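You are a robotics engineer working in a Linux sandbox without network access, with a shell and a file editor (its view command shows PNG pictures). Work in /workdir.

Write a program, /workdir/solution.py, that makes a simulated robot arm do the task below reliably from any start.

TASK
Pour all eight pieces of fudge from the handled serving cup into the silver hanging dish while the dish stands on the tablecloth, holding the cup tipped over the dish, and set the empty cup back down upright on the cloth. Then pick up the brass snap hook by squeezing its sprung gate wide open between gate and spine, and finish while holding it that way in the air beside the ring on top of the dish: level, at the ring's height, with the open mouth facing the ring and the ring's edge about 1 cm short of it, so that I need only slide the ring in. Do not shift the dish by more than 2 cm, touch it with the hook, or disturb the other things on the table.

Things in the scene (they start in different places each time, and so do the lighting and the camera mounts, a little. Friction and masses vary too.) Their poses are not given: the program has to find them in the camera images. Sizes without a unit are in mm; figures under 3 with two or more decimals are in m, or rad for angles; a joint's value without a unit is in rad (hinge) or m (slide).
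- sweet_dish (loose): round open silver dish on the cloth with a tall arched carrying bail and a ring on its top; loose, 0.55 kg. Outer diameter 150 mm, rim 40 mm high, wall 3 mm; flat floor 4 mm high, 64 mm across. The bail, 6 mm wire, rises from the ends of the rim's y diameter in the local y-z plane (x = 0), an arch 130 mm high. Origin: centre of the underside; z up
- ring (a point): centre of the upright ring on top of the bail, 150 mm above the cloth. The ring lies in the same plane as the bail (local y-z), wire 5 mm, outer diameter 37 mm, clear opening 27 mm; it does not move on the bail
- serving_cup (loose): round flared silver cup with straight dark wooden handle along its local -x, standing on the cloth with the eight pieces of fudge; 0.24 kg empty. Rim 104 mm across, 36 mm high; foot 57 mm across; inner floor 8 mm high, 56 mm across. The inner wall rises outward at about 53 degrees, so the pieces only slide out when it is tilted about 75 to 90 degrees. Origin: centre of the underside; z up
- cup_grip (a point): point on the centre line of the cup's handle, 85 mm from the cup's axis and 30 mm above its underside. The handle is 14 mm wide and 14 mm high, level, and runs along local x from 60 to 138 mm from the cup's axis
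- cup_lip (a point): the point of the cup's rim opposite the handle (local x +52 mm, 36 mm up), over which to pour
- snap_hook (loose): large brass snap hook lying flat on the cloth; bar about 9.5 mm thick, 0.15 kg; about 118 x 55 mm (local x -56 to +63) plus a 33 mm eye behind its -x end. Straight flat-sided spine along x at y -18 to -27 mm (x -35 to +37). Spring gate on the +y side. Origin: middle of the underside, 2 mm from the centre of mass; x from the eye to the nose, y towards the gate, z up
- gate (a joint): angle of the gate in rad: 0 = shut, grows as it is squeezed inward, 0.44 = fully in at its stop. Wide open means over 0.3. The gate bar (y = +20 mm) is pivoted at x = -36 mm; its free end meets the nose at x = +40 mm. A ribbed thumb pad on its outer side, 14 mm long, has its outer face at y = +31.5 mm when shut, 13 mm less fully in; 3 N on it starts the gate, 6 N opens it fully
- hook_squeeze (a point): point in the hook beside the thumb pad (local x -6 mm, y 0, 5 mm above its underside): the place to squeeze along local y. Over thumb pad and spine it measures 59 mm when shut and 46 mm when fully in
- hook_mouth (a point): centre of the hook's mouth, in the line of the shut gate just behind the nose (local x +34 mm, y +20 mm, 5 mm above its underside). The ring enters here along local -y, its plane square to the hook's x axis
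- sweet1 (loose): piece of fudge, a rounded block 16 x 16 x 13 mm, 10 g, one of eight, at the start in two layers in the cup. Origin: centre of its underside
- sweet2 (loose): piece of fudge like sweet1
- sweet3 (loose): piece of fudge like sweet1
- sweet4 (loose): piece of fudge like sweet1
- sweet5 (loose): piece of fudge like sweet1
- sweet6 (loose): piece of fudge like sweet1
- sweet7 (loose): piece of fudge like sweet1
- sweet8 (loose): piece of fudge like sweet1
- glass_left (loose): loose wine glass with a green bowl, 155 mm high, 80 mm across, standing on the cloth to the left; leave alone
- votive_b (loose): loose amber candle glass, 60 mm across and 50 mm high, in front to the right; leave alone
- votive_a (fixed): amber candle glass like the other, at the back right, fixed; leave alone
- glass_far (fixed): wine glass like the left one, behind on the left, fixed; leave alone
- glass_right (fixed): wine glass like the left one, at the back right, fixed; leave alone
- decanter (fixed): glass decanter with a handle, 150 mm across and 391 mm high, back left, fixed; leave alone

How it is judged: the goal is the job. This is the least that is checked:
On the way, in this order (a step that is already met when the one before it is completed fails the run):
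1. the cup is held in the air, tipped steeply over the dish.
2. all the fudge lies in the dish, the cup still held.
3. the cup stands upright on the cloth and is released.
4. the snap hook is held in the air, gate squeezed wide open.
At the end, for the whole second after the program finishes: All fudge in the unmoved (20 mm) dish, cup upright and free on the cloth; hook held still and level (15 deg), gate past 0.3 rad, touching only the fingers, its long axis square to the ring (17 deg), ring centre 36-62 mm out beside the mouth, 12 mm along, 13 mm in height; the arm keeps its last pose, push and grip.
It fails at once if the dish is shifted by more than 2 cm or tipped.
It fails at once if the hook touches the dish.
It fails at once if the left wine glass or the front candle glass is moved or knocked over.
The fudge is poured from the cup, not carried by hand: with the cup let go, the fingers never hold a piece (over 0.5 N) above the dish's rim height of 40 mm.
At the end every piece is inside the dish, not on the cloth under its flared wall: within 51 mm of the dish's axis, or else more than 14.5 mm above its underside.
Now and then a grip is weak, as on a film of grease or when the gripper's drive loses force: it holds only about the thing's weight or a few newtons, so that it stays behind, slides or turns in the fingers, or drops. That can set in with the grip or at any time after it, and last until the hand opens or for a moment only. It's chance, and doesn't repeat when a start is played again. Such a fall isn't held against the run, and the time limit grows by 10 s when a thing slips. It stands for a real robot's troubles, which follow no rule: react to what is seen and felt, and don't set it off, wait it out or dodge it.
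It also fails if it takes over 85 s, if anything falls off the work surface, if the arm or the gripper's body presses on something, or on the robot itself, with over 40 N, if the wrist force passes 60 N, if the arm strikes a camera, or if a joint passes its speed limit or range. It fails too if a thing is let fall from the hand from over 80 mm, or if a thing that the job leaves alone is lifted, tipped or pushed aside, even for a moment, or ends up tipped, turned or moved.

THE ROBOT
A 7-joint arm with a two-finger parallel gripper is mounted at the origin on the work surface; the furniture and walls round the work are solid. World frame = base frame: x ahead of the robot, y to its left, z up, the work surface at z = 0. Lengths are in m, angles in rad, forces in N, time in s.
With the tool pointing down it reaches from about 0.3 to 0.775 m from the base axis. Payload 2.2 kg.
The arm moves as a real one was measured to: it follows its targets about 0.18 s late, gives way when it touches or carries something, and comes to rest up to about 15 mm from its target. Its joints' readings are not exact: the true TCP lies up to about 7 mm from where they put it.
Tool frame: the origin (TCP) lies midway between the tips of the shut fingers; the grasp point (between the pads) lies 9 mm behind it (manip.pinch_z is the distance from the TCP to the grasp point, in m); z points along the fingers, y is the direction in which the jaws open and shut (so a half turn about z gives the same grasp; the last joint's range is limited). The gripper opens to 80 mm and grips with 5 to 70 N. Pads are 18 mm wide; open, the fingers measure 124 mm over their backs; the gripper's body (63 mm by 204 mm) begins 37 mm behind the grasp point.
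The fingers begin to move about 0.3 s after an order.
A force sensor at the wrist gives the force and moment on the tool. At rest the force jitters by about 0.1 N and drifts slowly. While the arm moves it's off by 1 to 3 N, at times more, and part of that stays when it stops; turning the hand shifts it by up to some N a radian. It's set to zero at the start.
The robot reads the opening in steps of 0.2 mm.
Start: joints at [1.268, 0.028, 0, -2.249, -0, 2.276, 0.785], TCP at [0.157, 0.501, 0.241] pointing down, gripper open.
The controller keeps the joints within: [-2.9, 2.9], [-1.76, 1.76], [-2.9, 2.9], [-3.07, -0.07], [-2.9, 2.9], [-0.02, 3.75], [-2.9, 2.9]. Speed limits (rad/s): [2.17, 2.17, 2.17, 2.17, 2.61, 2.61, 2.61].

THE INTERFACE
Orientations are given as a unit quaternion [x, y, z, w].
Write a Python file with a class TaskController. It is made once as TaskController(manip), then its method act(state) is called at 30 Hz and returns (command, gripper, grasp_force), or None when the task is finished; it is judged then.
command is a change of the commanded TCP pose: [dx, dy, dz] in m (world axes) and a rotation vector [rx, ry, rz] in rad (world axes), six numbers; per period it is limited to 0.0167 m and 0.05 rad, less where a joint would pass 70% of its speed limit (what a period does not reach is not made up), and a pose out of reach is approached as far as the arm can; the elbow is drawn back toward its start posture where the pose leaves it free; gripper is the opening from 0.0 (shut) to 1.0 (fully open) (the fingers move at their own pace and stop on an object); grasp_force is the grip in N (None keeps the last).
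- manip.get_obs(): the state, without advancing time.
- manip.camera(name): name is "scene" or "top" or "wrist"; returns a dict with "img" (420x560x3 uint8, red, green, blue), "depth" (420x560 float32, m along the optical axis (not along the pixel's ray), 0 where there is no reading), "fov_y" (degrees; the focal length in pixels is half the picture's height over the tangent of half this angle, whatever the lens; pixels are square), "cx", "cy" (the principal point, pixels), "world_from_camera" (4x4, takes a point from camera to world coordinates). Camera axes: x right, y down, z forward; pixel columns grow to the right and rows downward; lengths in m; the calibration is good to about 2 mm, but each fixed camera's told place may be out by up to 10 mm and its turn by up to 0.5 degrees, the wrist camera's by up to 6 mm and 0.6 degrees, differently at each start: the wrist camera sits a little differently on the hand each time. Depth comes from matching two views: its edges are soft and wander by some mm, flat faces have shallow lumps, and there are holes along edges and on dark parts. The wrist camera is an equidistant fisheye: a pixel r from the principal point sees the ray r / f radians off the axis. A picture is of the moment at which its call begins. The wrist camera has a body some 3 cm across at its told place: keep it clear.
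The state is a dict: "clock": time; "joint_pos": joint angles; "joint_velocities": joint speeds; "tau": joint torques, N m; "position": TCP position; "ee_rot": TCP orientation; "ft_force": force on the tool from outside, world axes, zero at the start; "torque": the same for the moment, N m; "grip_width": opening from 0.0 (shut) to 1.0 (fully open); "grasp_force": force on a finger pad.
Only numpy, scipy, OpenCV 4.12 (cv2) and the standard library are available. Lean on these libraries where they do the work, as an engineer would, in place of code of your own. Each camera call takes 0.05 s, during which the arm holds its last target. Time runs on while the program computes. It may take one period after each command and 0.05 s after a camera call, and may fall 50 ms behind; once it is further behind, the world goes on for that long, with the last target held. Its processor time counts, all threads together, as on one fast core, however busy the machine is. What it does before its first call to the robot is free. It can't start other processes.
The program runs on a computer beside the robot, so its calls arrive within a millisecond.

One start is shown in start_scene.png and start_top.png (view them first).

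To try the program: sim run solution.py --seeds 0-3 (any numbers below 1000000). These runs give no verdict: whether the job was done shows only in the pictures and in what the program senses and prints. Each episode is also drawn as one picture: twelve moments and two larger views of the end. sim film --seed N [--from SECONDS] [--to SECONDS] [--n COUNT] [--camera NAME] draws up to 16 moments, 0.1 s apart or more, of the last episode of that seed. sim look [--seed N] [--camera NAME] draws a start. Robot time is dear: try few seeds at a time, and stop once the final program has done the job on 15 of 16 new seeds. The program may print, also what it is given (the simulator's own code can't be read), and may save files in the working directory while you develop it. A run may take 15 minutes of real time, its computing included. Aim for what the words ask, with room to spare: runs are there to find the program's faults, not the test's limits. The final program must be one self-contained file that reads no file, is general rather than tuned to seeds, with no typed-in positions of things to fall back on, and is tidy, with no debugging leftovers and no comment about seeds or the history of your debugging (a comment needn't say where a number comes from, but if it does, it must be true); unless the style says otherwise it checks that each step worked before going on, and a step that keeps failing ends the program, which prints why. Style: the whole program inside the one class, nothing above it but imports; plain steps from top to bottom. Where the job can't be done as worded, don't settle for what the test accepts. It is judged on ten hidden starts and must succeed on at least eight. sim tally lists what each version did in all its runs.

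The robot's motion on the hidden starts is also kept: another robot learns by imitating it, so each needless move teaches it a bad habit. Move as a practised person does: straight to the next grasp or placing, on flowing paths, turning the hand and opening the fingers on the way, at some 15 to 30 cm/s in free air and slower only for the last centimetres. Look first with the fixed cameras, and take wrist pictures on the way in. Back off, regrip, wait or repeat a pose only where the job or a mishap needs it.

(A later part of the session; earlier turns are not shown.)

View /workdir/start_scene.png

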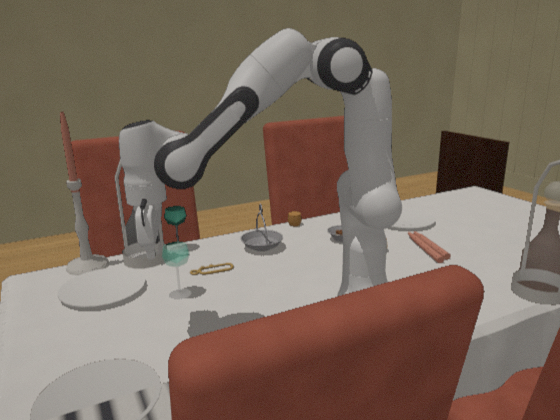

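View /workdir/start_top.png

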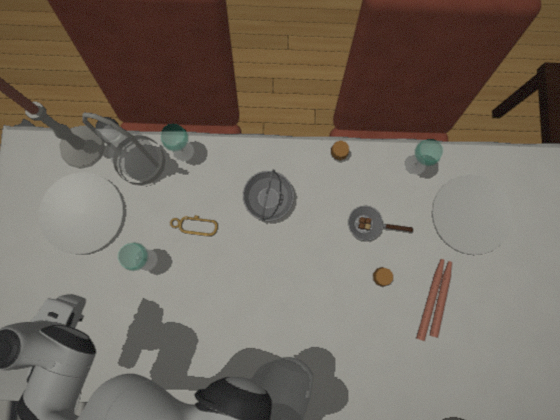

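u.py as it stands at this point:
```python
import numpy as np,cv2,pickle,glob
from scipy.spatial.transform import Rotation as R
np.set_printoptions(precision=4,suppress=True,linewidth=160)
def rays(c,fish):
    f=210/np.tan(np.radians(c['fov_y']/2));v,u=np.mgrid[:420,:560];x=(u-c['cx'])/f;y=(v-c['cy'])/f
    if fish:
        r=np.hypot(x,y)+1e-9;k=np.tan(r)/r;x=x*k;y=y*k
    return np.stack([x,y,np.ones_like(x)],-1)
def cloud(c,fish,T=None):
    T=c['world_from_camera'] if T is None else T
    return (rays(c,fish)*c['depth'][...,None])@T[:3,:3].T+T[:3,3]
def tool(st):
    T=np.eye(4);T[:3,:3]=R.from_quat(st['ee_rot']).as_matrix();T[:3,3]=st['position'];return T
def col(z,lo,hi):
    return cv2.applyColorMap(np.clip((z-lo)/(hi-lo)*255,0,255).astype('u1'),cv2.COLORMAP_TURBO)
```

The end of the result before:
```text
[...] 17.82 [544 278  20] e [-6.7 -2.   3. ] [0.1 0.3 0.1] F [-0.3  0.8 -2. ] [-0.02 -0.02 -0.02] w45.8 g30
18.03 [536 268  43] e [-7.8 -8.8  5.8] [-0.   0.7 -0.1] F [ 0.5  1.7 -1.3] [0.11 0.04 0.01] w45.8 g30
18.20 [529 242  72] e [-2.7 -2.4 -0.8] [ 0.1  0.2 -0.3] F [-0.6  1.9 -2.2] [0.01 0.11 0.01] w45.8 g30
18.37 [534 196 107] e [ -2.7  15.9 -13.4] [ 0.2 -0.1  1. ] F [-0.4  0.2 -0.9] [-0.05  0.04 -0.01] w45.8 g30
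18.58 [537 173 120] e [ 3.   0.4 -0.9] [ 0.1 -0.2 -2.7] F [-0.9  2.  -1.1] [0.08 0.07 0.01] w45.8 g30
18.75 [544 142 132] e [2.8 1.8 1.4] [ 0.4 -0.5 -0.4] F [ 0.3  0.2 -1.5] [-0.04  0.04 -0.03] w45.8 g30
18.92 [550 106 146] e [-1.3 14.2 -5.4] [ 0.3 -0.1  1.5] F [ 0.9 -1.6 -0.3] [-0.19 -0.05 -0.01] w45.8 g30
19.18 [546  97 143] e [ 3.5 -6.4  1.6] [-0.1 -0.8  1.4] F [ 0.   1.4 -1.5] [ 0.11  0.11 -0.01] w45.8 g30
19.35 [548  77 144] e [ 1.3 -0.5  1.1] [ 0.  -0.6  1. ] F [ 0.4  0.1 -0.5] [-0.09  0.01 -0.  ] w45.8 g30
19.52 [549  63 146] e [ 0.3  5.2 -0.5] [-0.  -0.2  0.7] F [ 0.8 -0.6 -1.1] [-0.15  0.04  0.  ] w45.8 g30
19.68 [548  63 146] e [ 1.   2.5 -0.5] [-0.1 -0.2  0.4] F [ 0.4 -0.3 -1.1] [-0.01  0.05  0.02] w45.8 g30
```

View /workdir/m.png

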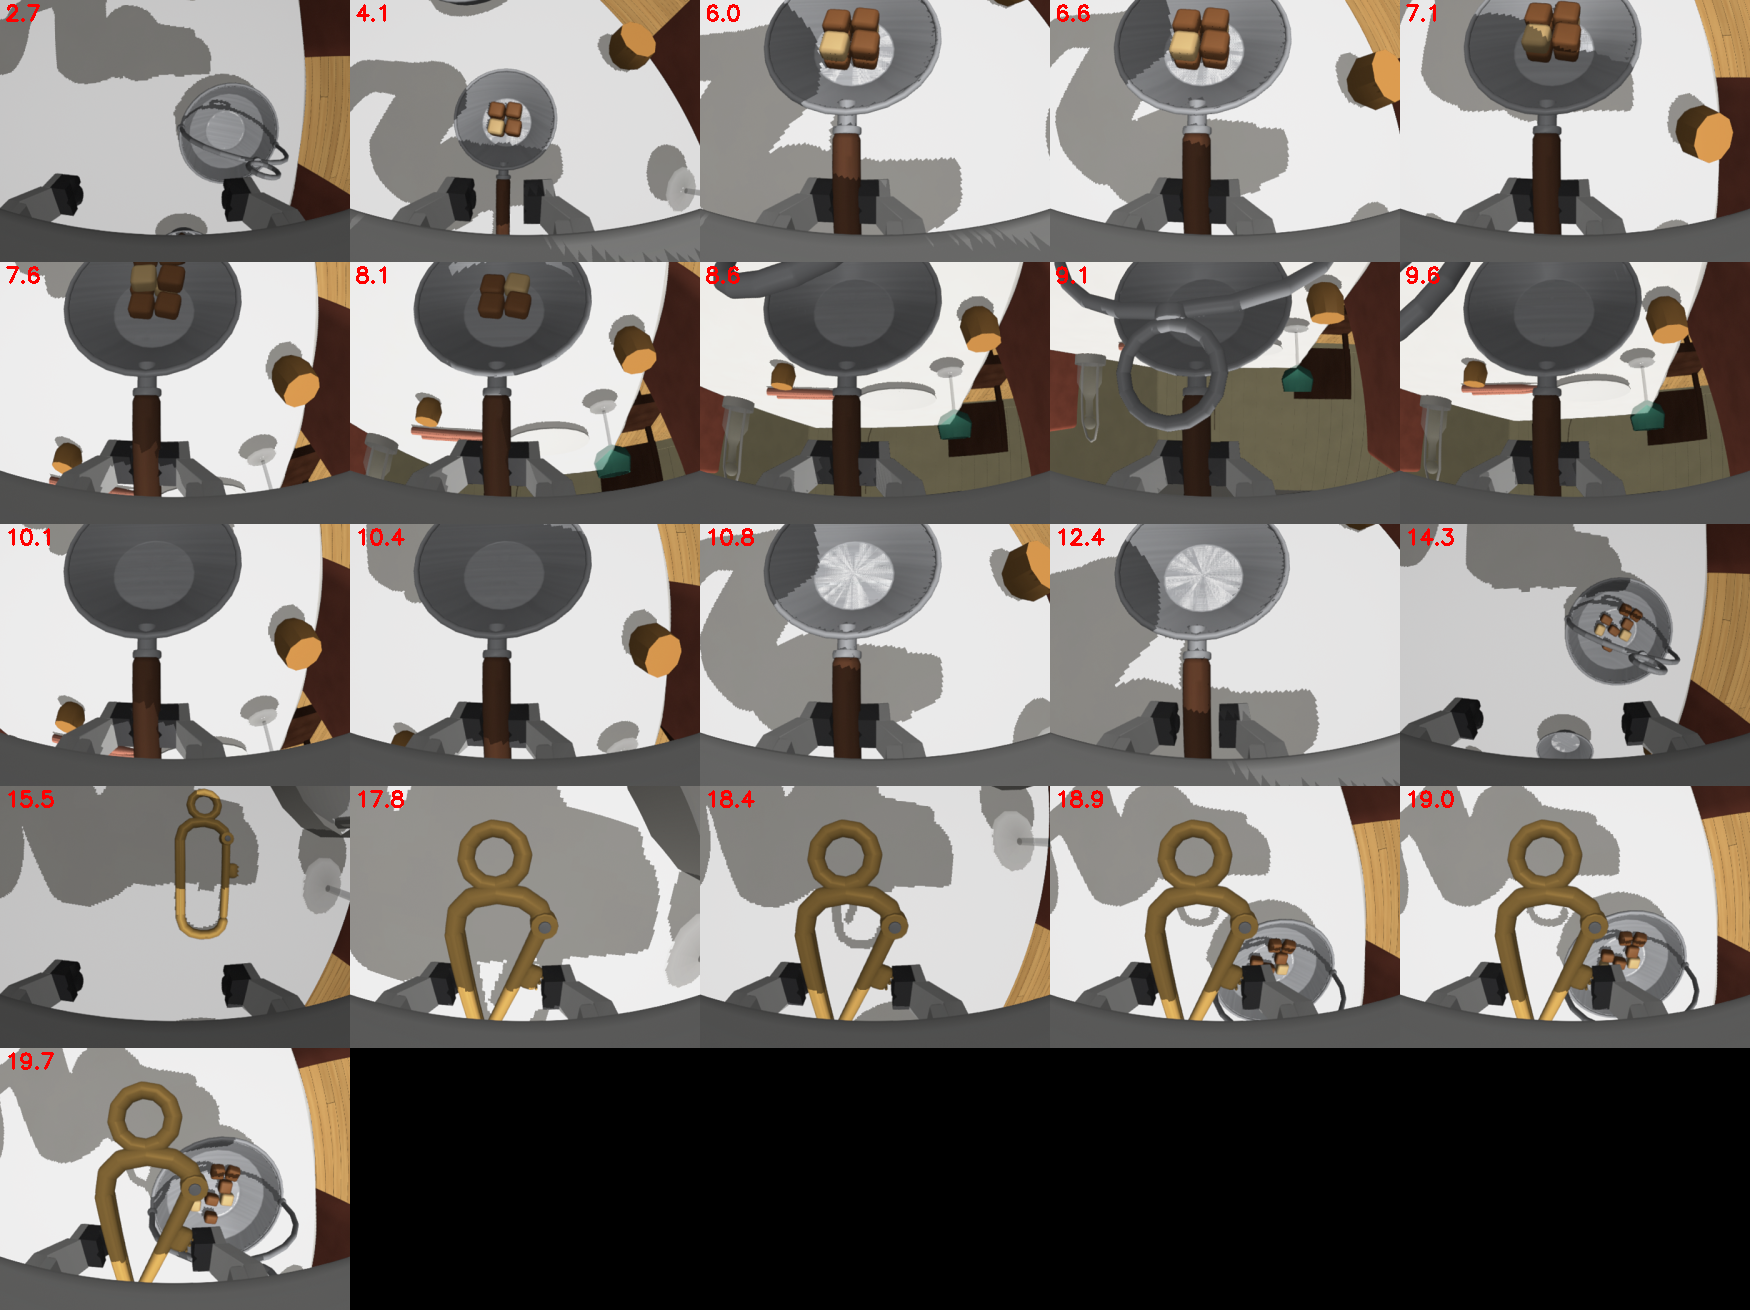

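```bash
cd /workdir; cat > tk.py <<'E'
import sys
from u import *
pics,log,notes=pickle.load(open(sorted(glob.glob('data/run*'))[-1],'rb'))
a=list(map(float,sys.argv[1:]))
for t0,t1 in zip(a[::2],a[1::2]):
 for st,aim,lag,v,push,c in [l for l in log if t0<=l[0]['clock']<=t1]:
  print('%.3f'%st['clock'],'aim',(aim[:3]*1000).round(),'p',(v[:3]*1000).round(),'e',((lag-v)[:3]*1000).round(),'push',(push[:3]*1000).round(),'c',(c[0]*1000).round(),st['joint_velocities'].round(1))
E
python3 tk.py 2.55 3.5 10.0 11.1
```

```text
2.550 aim [496.  25. 214.] p [494.  84. 218.] e [-2. -2. -0.] push [ 3.  4. -2.] c [ -0. -10.  -1.  12.  -4. -15.] [-0.4  0.  -0.1  0.   0.2  0.1 -0.5]
2.583 aim [496.  16. 213.] p [496.  76. 218.] e [-3. -3. -1.] push [ 2.  3. -2.] c [ -1. -10.  -1.  13.  -4. -16.] [-0.4  0.  -0.1 -0.   0.3  0.1 -0.5]
2.617 aim [496.   6. 212.] p [498.  67. 218.] e [-4. -3. -1.] push [ 2.  3. -2.] c [ -0. -10.  -1.  13.  -4. -17.] [-0.4  0.  -0.1 -0.   0.3  0.1 -0.6]
2.650 aim [497.  -5. 211.] p [499.  59. 218.] e [-5. -3. -2.] push [ 1.  3. -2.] c [ -0. -10.  -1.  14.  -4. -17.] [-0.4  0.  -0.2 -0.1  0.4  0.2 -0.6]
2.683 aim [497. -15. 210.] p [500.  49. 217.] e [-6. -3. -2.] push [ 1.  2. -2.] c [ -0. -10.  -1.  14.  -4. -18.] [-0.5 -0.  -0.2 -0.1  0.4  0.2 -0.6]
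2.717 aim [496. -28. 209.] p [501.  24. 215.] e [-6. 13. -0.] push [-0.  4. -2.] c [-2. 13.  2. -5. -0. -8.] [-0.5  0.  -0.2 -0.1  0.5  0.2 -0.7]
2.800 aim [496. -42. 207.] p [501.  14. 214.] e [-5. -5. -2.] push [-2.  2. -3.] c [  0. -16.  -2.   7.  -3. -12.] [-0.5  0.  -0.2 -0.1  0.6  0.2 -0.7]
2.833 aim [496. -56. 206.] p [501.   4. 213.] e [-5. -3. -1.] push [-2.  2. -3.] c [ -0. -16.  -2.  14.  -5. -22.] [-0.4 -0.  -0.2 -0.1  0.4  0.1 -0.6]
2.867 aim [496. -70. 204.] p [500.  -4. 212.] e [-4. -3. -1.] push [-3.  2. -3.] c [ -0. -16.  -2.  16.  -5. -23.] [-0.4  0.  -0.1 -0.1  0.3  0.1 -0.3]
2.900 aim [496. -84. 203.] p [499. -11. 211.] e [-3. -5. -1.] push [-3.  1. -3.] c [ -0. -16.  -2.  17.  -6. -24.] [-0.3 -0.  -0.  -0.1  0.2  0.1 -0.3]
2.933 aim [496. -99. 201.] p [499. -16. 210.] e [-3. -9. -1.] push [-4. -0. -3.] c [ -0. -16.  -2.  18.  -6. -25.] [-0.3 -0.  -0.1 -0.1  0.3  0.1 -0.3]
2.967 aim [ 496. -113.  199.] p [498. -22. 209.] e [ -2. -14.  -1.] push [-4. -2. -4.] c [ -0. -16.  -2.  20.  -6. -26.] [-0.3  0.  -0.1 -0.1  0.5  0.1 -0.4]
3.000 aim [ 496. -123.  198.] p [498. -28. 208.] e [ -2. -18.  -2.] push [-4. -4. -4.] c [ -0. -16.  -2.  20.  -6. -28.] [-0.4  0.  -0.2 -0.1  0.7  0.1 -0.6]
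3.033 aim [ 496. -133.  196.] p [497. -37. 207.] e [ -1. -21.  -2.] push [-4. -6. -4.] c [ -0. -16.  -2.  21.  -6. -29.] [-0.4  0.1 -0.2 -0.   0.8  0.1 -0.7]
3.067 aim [ 496. -143.  194.] p [497. -47. 206.] e [ -1. -23.  -2.] push [-4. -9. -4.] c [  0. -16.  -2.  22.  -7. -32.] [-0.5  0.1 -0.3 -0.   1.   0.  -0.9]
3.100 aim [ 497. -152.  193.] p [496. -59. 205.] e [  0. -22.  -2.] push [ -4. -12.  -5.] c [  1. -16.  -2.  24.  -7. -34.] [-0.6  0.2 -0.3  0.   1.1  0.  -1. ]
3.133 aim [ 497. -162.  191.] p [495. -73. 203.] e [  2. -20.  -2.] push [ -4. -14.  -5.] c [  2. -16.  -3.  25.  -8. -36.] [-0.7  0.2 -0.3  0.   1.2  0.  -1.1]
3.167 aim [ 497. -171.  189.] p [493. -88. 201.] e [  3. -16.  -2.] push [ -4. -16.  -5.] c [  1. -10.  -2.  17.  -4. -23.] [-0.8  0.3 -0.3  0.1  1.3 -0.  -1.2]
3.200 aim [ 497. -180.  188.] p [ 492. -105.  199.] e [  5. -11.  -1.] push [ -3. -17.  -5.] c [  1.  -6.  -2.  12.  -2. -15.] [-0.8  0.4 -0.3  0.2  1.4 -0.1 -1.2]
3.233 aim [ 497. -188.  186.] p [ 490. -122.  197.] e [ 6. -4. -1.] push [ -2. -18.  -5.] c [  2.  -5.  -2.  11.  -1. -11.] [-0.9  0.4 -0.3  0.3  1.4 -0.2 -1.2]
3.267 aim [ 497. -196.  184.] p [ 488. -138.  195.] e [ 8.  2. -0.] push [ -2. -17.  -5.] c [ 2. -5. -2.  9. -1. -9.] [-0.9  0.5 -0.2  0.4  1.4 -0.3 -1.2]
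3.300 aim [ 497. -204.  182.] p [ 487. -154.  193.] e [10.  8. -0.] push [ -0. -17.  -5.] c [ 2. -5. -2.  9. -1. -7.] [-0.9  0.5 -0.1  0.4  1.2 -0.4 -1.1]
3.333 aim [ 497. -211.  180.] p [ 486. -169.  191.] e [11. 13. -0.] push [  1. -15.  -5.] c [ 2. -5. -2.  8. -0. -7.] [-0.9  0.5 -0.1  0.5  1.1 -0.4 -0.9]
3.367 aim [ 498. -218.  178.] p [ 485. -181.  190.] e [12. 16. -0.] push [  2. -13.  -5.] c [ 1. -6. -2.  8. -0. -7.] [-0.8  0.5 -0.   0.5  0.9 -0.4 -0.8]
3.400 aim [ 498. -224.  176.] p [ 485. -192.  188.] e [12. 18. -0.] push [  4. -11.  -5.] c [ 1. -5. -2.  7. -1. -6.] [-0.7  0.5  0.   0.5  0.8 -0.4 -0.6]
3.433 aim [ 498. -230.  174.] p [ 485. -201.  186.] e [12. 18. -0.] push [ 5. -9. -5.] c [ 1. -5. -2.  7. -1. -6.] [-0.6  0.5  0.1  0.5  0.6 -0.4 -0.5]
3.467 aim [ 498. -235.  172.] p [ 486. -208.  185.] e [12. 17. -1.] push [ 6. -7. -5.] c [ 0. -5. -2.  6. -1. -6.] [-0.6  0.5  0.1  0.5  0.6 -0.4 -0.4]
3.500 aim [ 498. -240.  169.] p [ 487. -214.  183.] e [10. 16. -1.] push [ 8. -5. -6.] c [ 0. -5. -2.  5. -1. -5.] [-0.5  0.5  0.2  0.5  0.5 -0.4 -0.3]
10.017 aim [ 560. -159.  145.] p [ 564. -127.  163.] e [ 4. -4.  2.] push [-16.   9.   5.] c [ -0.  -4.  -3.  37. -12.  -1.] [-0.8 -0.2  0.2 -0.5  1.2  1.1 -1.2]
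10.050 aim [ 559. -164.  141.] p [ 561. -131.  158.] e [ 5. -4.  4.] push [-16.   9.   5.] c [ -0.  -4.  -3.  36. -12.  -0.] [-0.8 -0.1  0.2 -0.5  1.3  1.  -1.3]
10.083 aim [ 558. -168.  137.] p [ 556. -145.  148.] e [ 9.  5. 10.] push [-14.   9.   6.] c [ 5. 11.  6.  4. -5.  2.] [-0.9 -0.1  0.2 -0.4  1.3  0.9 -1.4]
10.167 aim [ 557. -173.  133.] p [ 554. -151.  145.] e [ 8. -1.  4.] push [-12.   9.   7.] c [ -3. -13. -10.  39. -13.   1.] [-0.9 -0.   0.3 -0.2  1.3  0.7 -1.4]
10.200 aim [ 556. -178.  128.] p [ 553. -157.  143.] e [8. 2. 4.] push [-11.   9.   8.] c [ -1.  -4.  -6.  47. -13.   2.] [-0.8  0.   0.3 -0.2  1.   0.5 -1.2]
10.233 aim [ 555. -183.  124.] p [ 552. -163.  142.] e [8. 4. 2.] push [-10.  10.   8.] c [ -1.  -5.  -6.  47. -12.   2.] [-0.6 -0.   0.2 -0.1  0.8  0.4 -0.9]
10.267 aim [ 553. -188.  119.] p [ 551. -167.  141.] e [8. 5. 1.] push [-9. 10.  8.] c [ -1.  -6.  -6.  47. -12.   2.] [-0.6 -0.   0.3 -0.1  0.8  0.3 -0.9]
10.300 aim [ 551. -194.  114.] p [ 551. -170.  140.] e [ 7.  3. -1.] push [-9. 10.  8.] c [ -1.  -8.  -6.  47. -12.   1.] [-0.6  0.   0.4 -0.1  1.   0.3 -1. ]
10.333 aim [ 550. -200.  109.] p [ 551. -171.  138.] e [ 7.  0. -3.] push [-8. 11.  8.] c [ -2.  -9.  -7.  47. -12.   0.] [-0.6 -0.   0.4 -0.1  1.2  0.2 -1.2]
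10.367 aim [ 547. -207.  103.] p [ 550. -171.  134.] e [ 7. -4. -2.] push [-7. 10.  7.] c [ -0. -13.  -4.  34. -11.  -3.] [-0.7  0.   0.5 -0.1  1.3  0.2 -1.3]
10.450 aim [ 543. -216.   96.] p [ 549. -172.  131.] e [  4. -16. -12.] push [-6.  5.  4.] c [ -3. -11. -11.  46. -15.  -5.] [-0.8  0.1  0.5 -0.   1.4  0.  -1.4]
10.483 aim [ 538. -225.   90.] p [ 547. -174.  129.] e [  4. -18. -13.] push [-5.  3.  2.] c [ -3.  -9.  -8.  45. -16. -10.] [-0.7  0.1  0.4 -0.   1.1  0.  -1.2]
10.517 aim [ 532. -234.   83.] p [ 546. -178.  126.] e [  4. -19. -14.] push [-5.  1.  1.] c [ -5. -10.  -8.  44. -16. -15.] [-0.7  0.1  0.4  0.   1.   0.  -1.2]
10.550 aim [ 524. -244.   77.] p [ 544. -182.  124.] e [  4. -20. -15.] push [-4. -1. -1.] c [ -6. -11.  -8.  42. -15. -21.] [-0.8  0.2  0.4 -0.   1.1  0.  -1.3]
10.583 aim [ 516. -253.   71.] p [ 541. -186.  120.] e [  4. -21. -16.] push [-4. -4. -3.] c [ -7. -12.  -8.  37. -14. -28.] [-0.9  0.2  0.4  0.   1.2 -0.  -1.4]
10.617 aim [ 511. -258.   68.] p [ 538. -192.  116.] e [  3. -22. -17.] push [-3. -6. -5.] c [ -8. -12.  -8.  34. -13. -33.] [-1.   0.3  0.4  0.   1.4  0.  -1.5]
10.650 aim [ 506. -262.   66.] p [ 535. -198.  111.] e [  3. -22. -17.] push [-3. -9. -7.] c [ -8. -11.  -7.  28. -11. -38.] [-1.   0.3  0.5  0.   1.5  0.  -1.6]
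10.683 aim [ 501. -266.   64.] p [ 531. -205.  105.] e [  2. -21. -16.] push [ -3. -11.  -9.] c [ -5.  -5.  -3.  12.  -5. -24.] [-1.1  0.4  0.5  0.1  1.5  0.  -1.6]
10.717 aim [ 497. -270.   62.] p [ 526. -214.   99.] e [  2. -19. -14.] push [ -3. -13. -10.] c [ -4.  -3.  -2.  10.  -3. -23.] [-1.2  0.4  0.4  0.1  1.5 -0.  -1.5]
10.750 aim [ 492. -274.   59.] p [ 521. -225.   91.] e [  3. -15. -11.] push [ -2. -15. -12.] c [ -3.  -2.  -1.   8.  -3. -20.] [-1.2  0.5  0.4  0.1  1.5 -0.  -1.4]
10.783 aim [ 488. -277.   57.] p [ 514. -236.   84.] e [ 5. -9. -7.] push [ -2. -16. -12.] c [ -2.  -1.  -1.   6.  -2. -18.] [-1.2  0.5  0.3  0.1  1.3 -0.  -1.3]
10.817 aim [ 483. -280.   55.] p [ 507. -248.   76.] e [ 7. -3. -3.] push [ -1. -16. -13.] c [ -2.  -0.  -1.   6.  -2. -17.] [-1.1  0.5  0.3  0.1  1.1 -0.  -1.1]
10.850 aim [ 480. -283.   53.] p [ 489. -273.   60.] e [20. 17. 10.] push [  1. -14. -12.] c [ 8. 12.  8. -4.  1.  2.] [-1.1  0.4  0.2  0.1  0.9  0.  -0.9]
10.933 aim [ 472. -289.   48.] p [ 483. -280.   55.] e [12. 11.  7.] push [  5. -11. -10.] c [-10. -11.  -7.   9.  -3. -26.] [-0.7  0.3  0.2 -0.   0.5 -0.  -0.5]
10.967 aim [ 469. -291.   46.] p [ 479. -285.   52.] e [13. 13.  8.] push [  6. -10.  -9.] c [ -4.  -4.  -3.  10.  -4. -33.] [-0.6  0.2  0.2 -0.   0.4  0.  -0.3]
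11.000 aim [ 468. -292.   44.] p [ 476. -288.   49.] e [12. 13.  8.] push [ 8. -8. -8.] c [ -3.  -2.  -2.   2.  -1. -10.] [-0.4  0.1  0.2  0.   0.2 -0.  -0.1]
11.033 aim [ 467. -293.   43.] p [ 475. -289.   48.] e [10. 11.  7.] push [ 9. -7. -7.] c [-3. -2. -3.  1. -1. -8.] [-0.3  0.   0.2  0.   0.3  0.  -0. ]
11.067 aim [ 466. -293.   41.] p [ 476. -289.   48.] e [6. 8. 5.] push [10. -6. -6.] c [-3. -2. -3. -0.  0. -4.] [-0.2  0.   0.2 -0.   0.4 -0.   0. ]
11.100 aim [ 466. -293.   39.] p [ 477. -288.   49.] e [2. 5. 3.] push [10. -5. -6.] c [-2. -1. -3. -2.  1. -2.] [-0.2  0.   0.2 -0.   0.4  0.   0. ]
```

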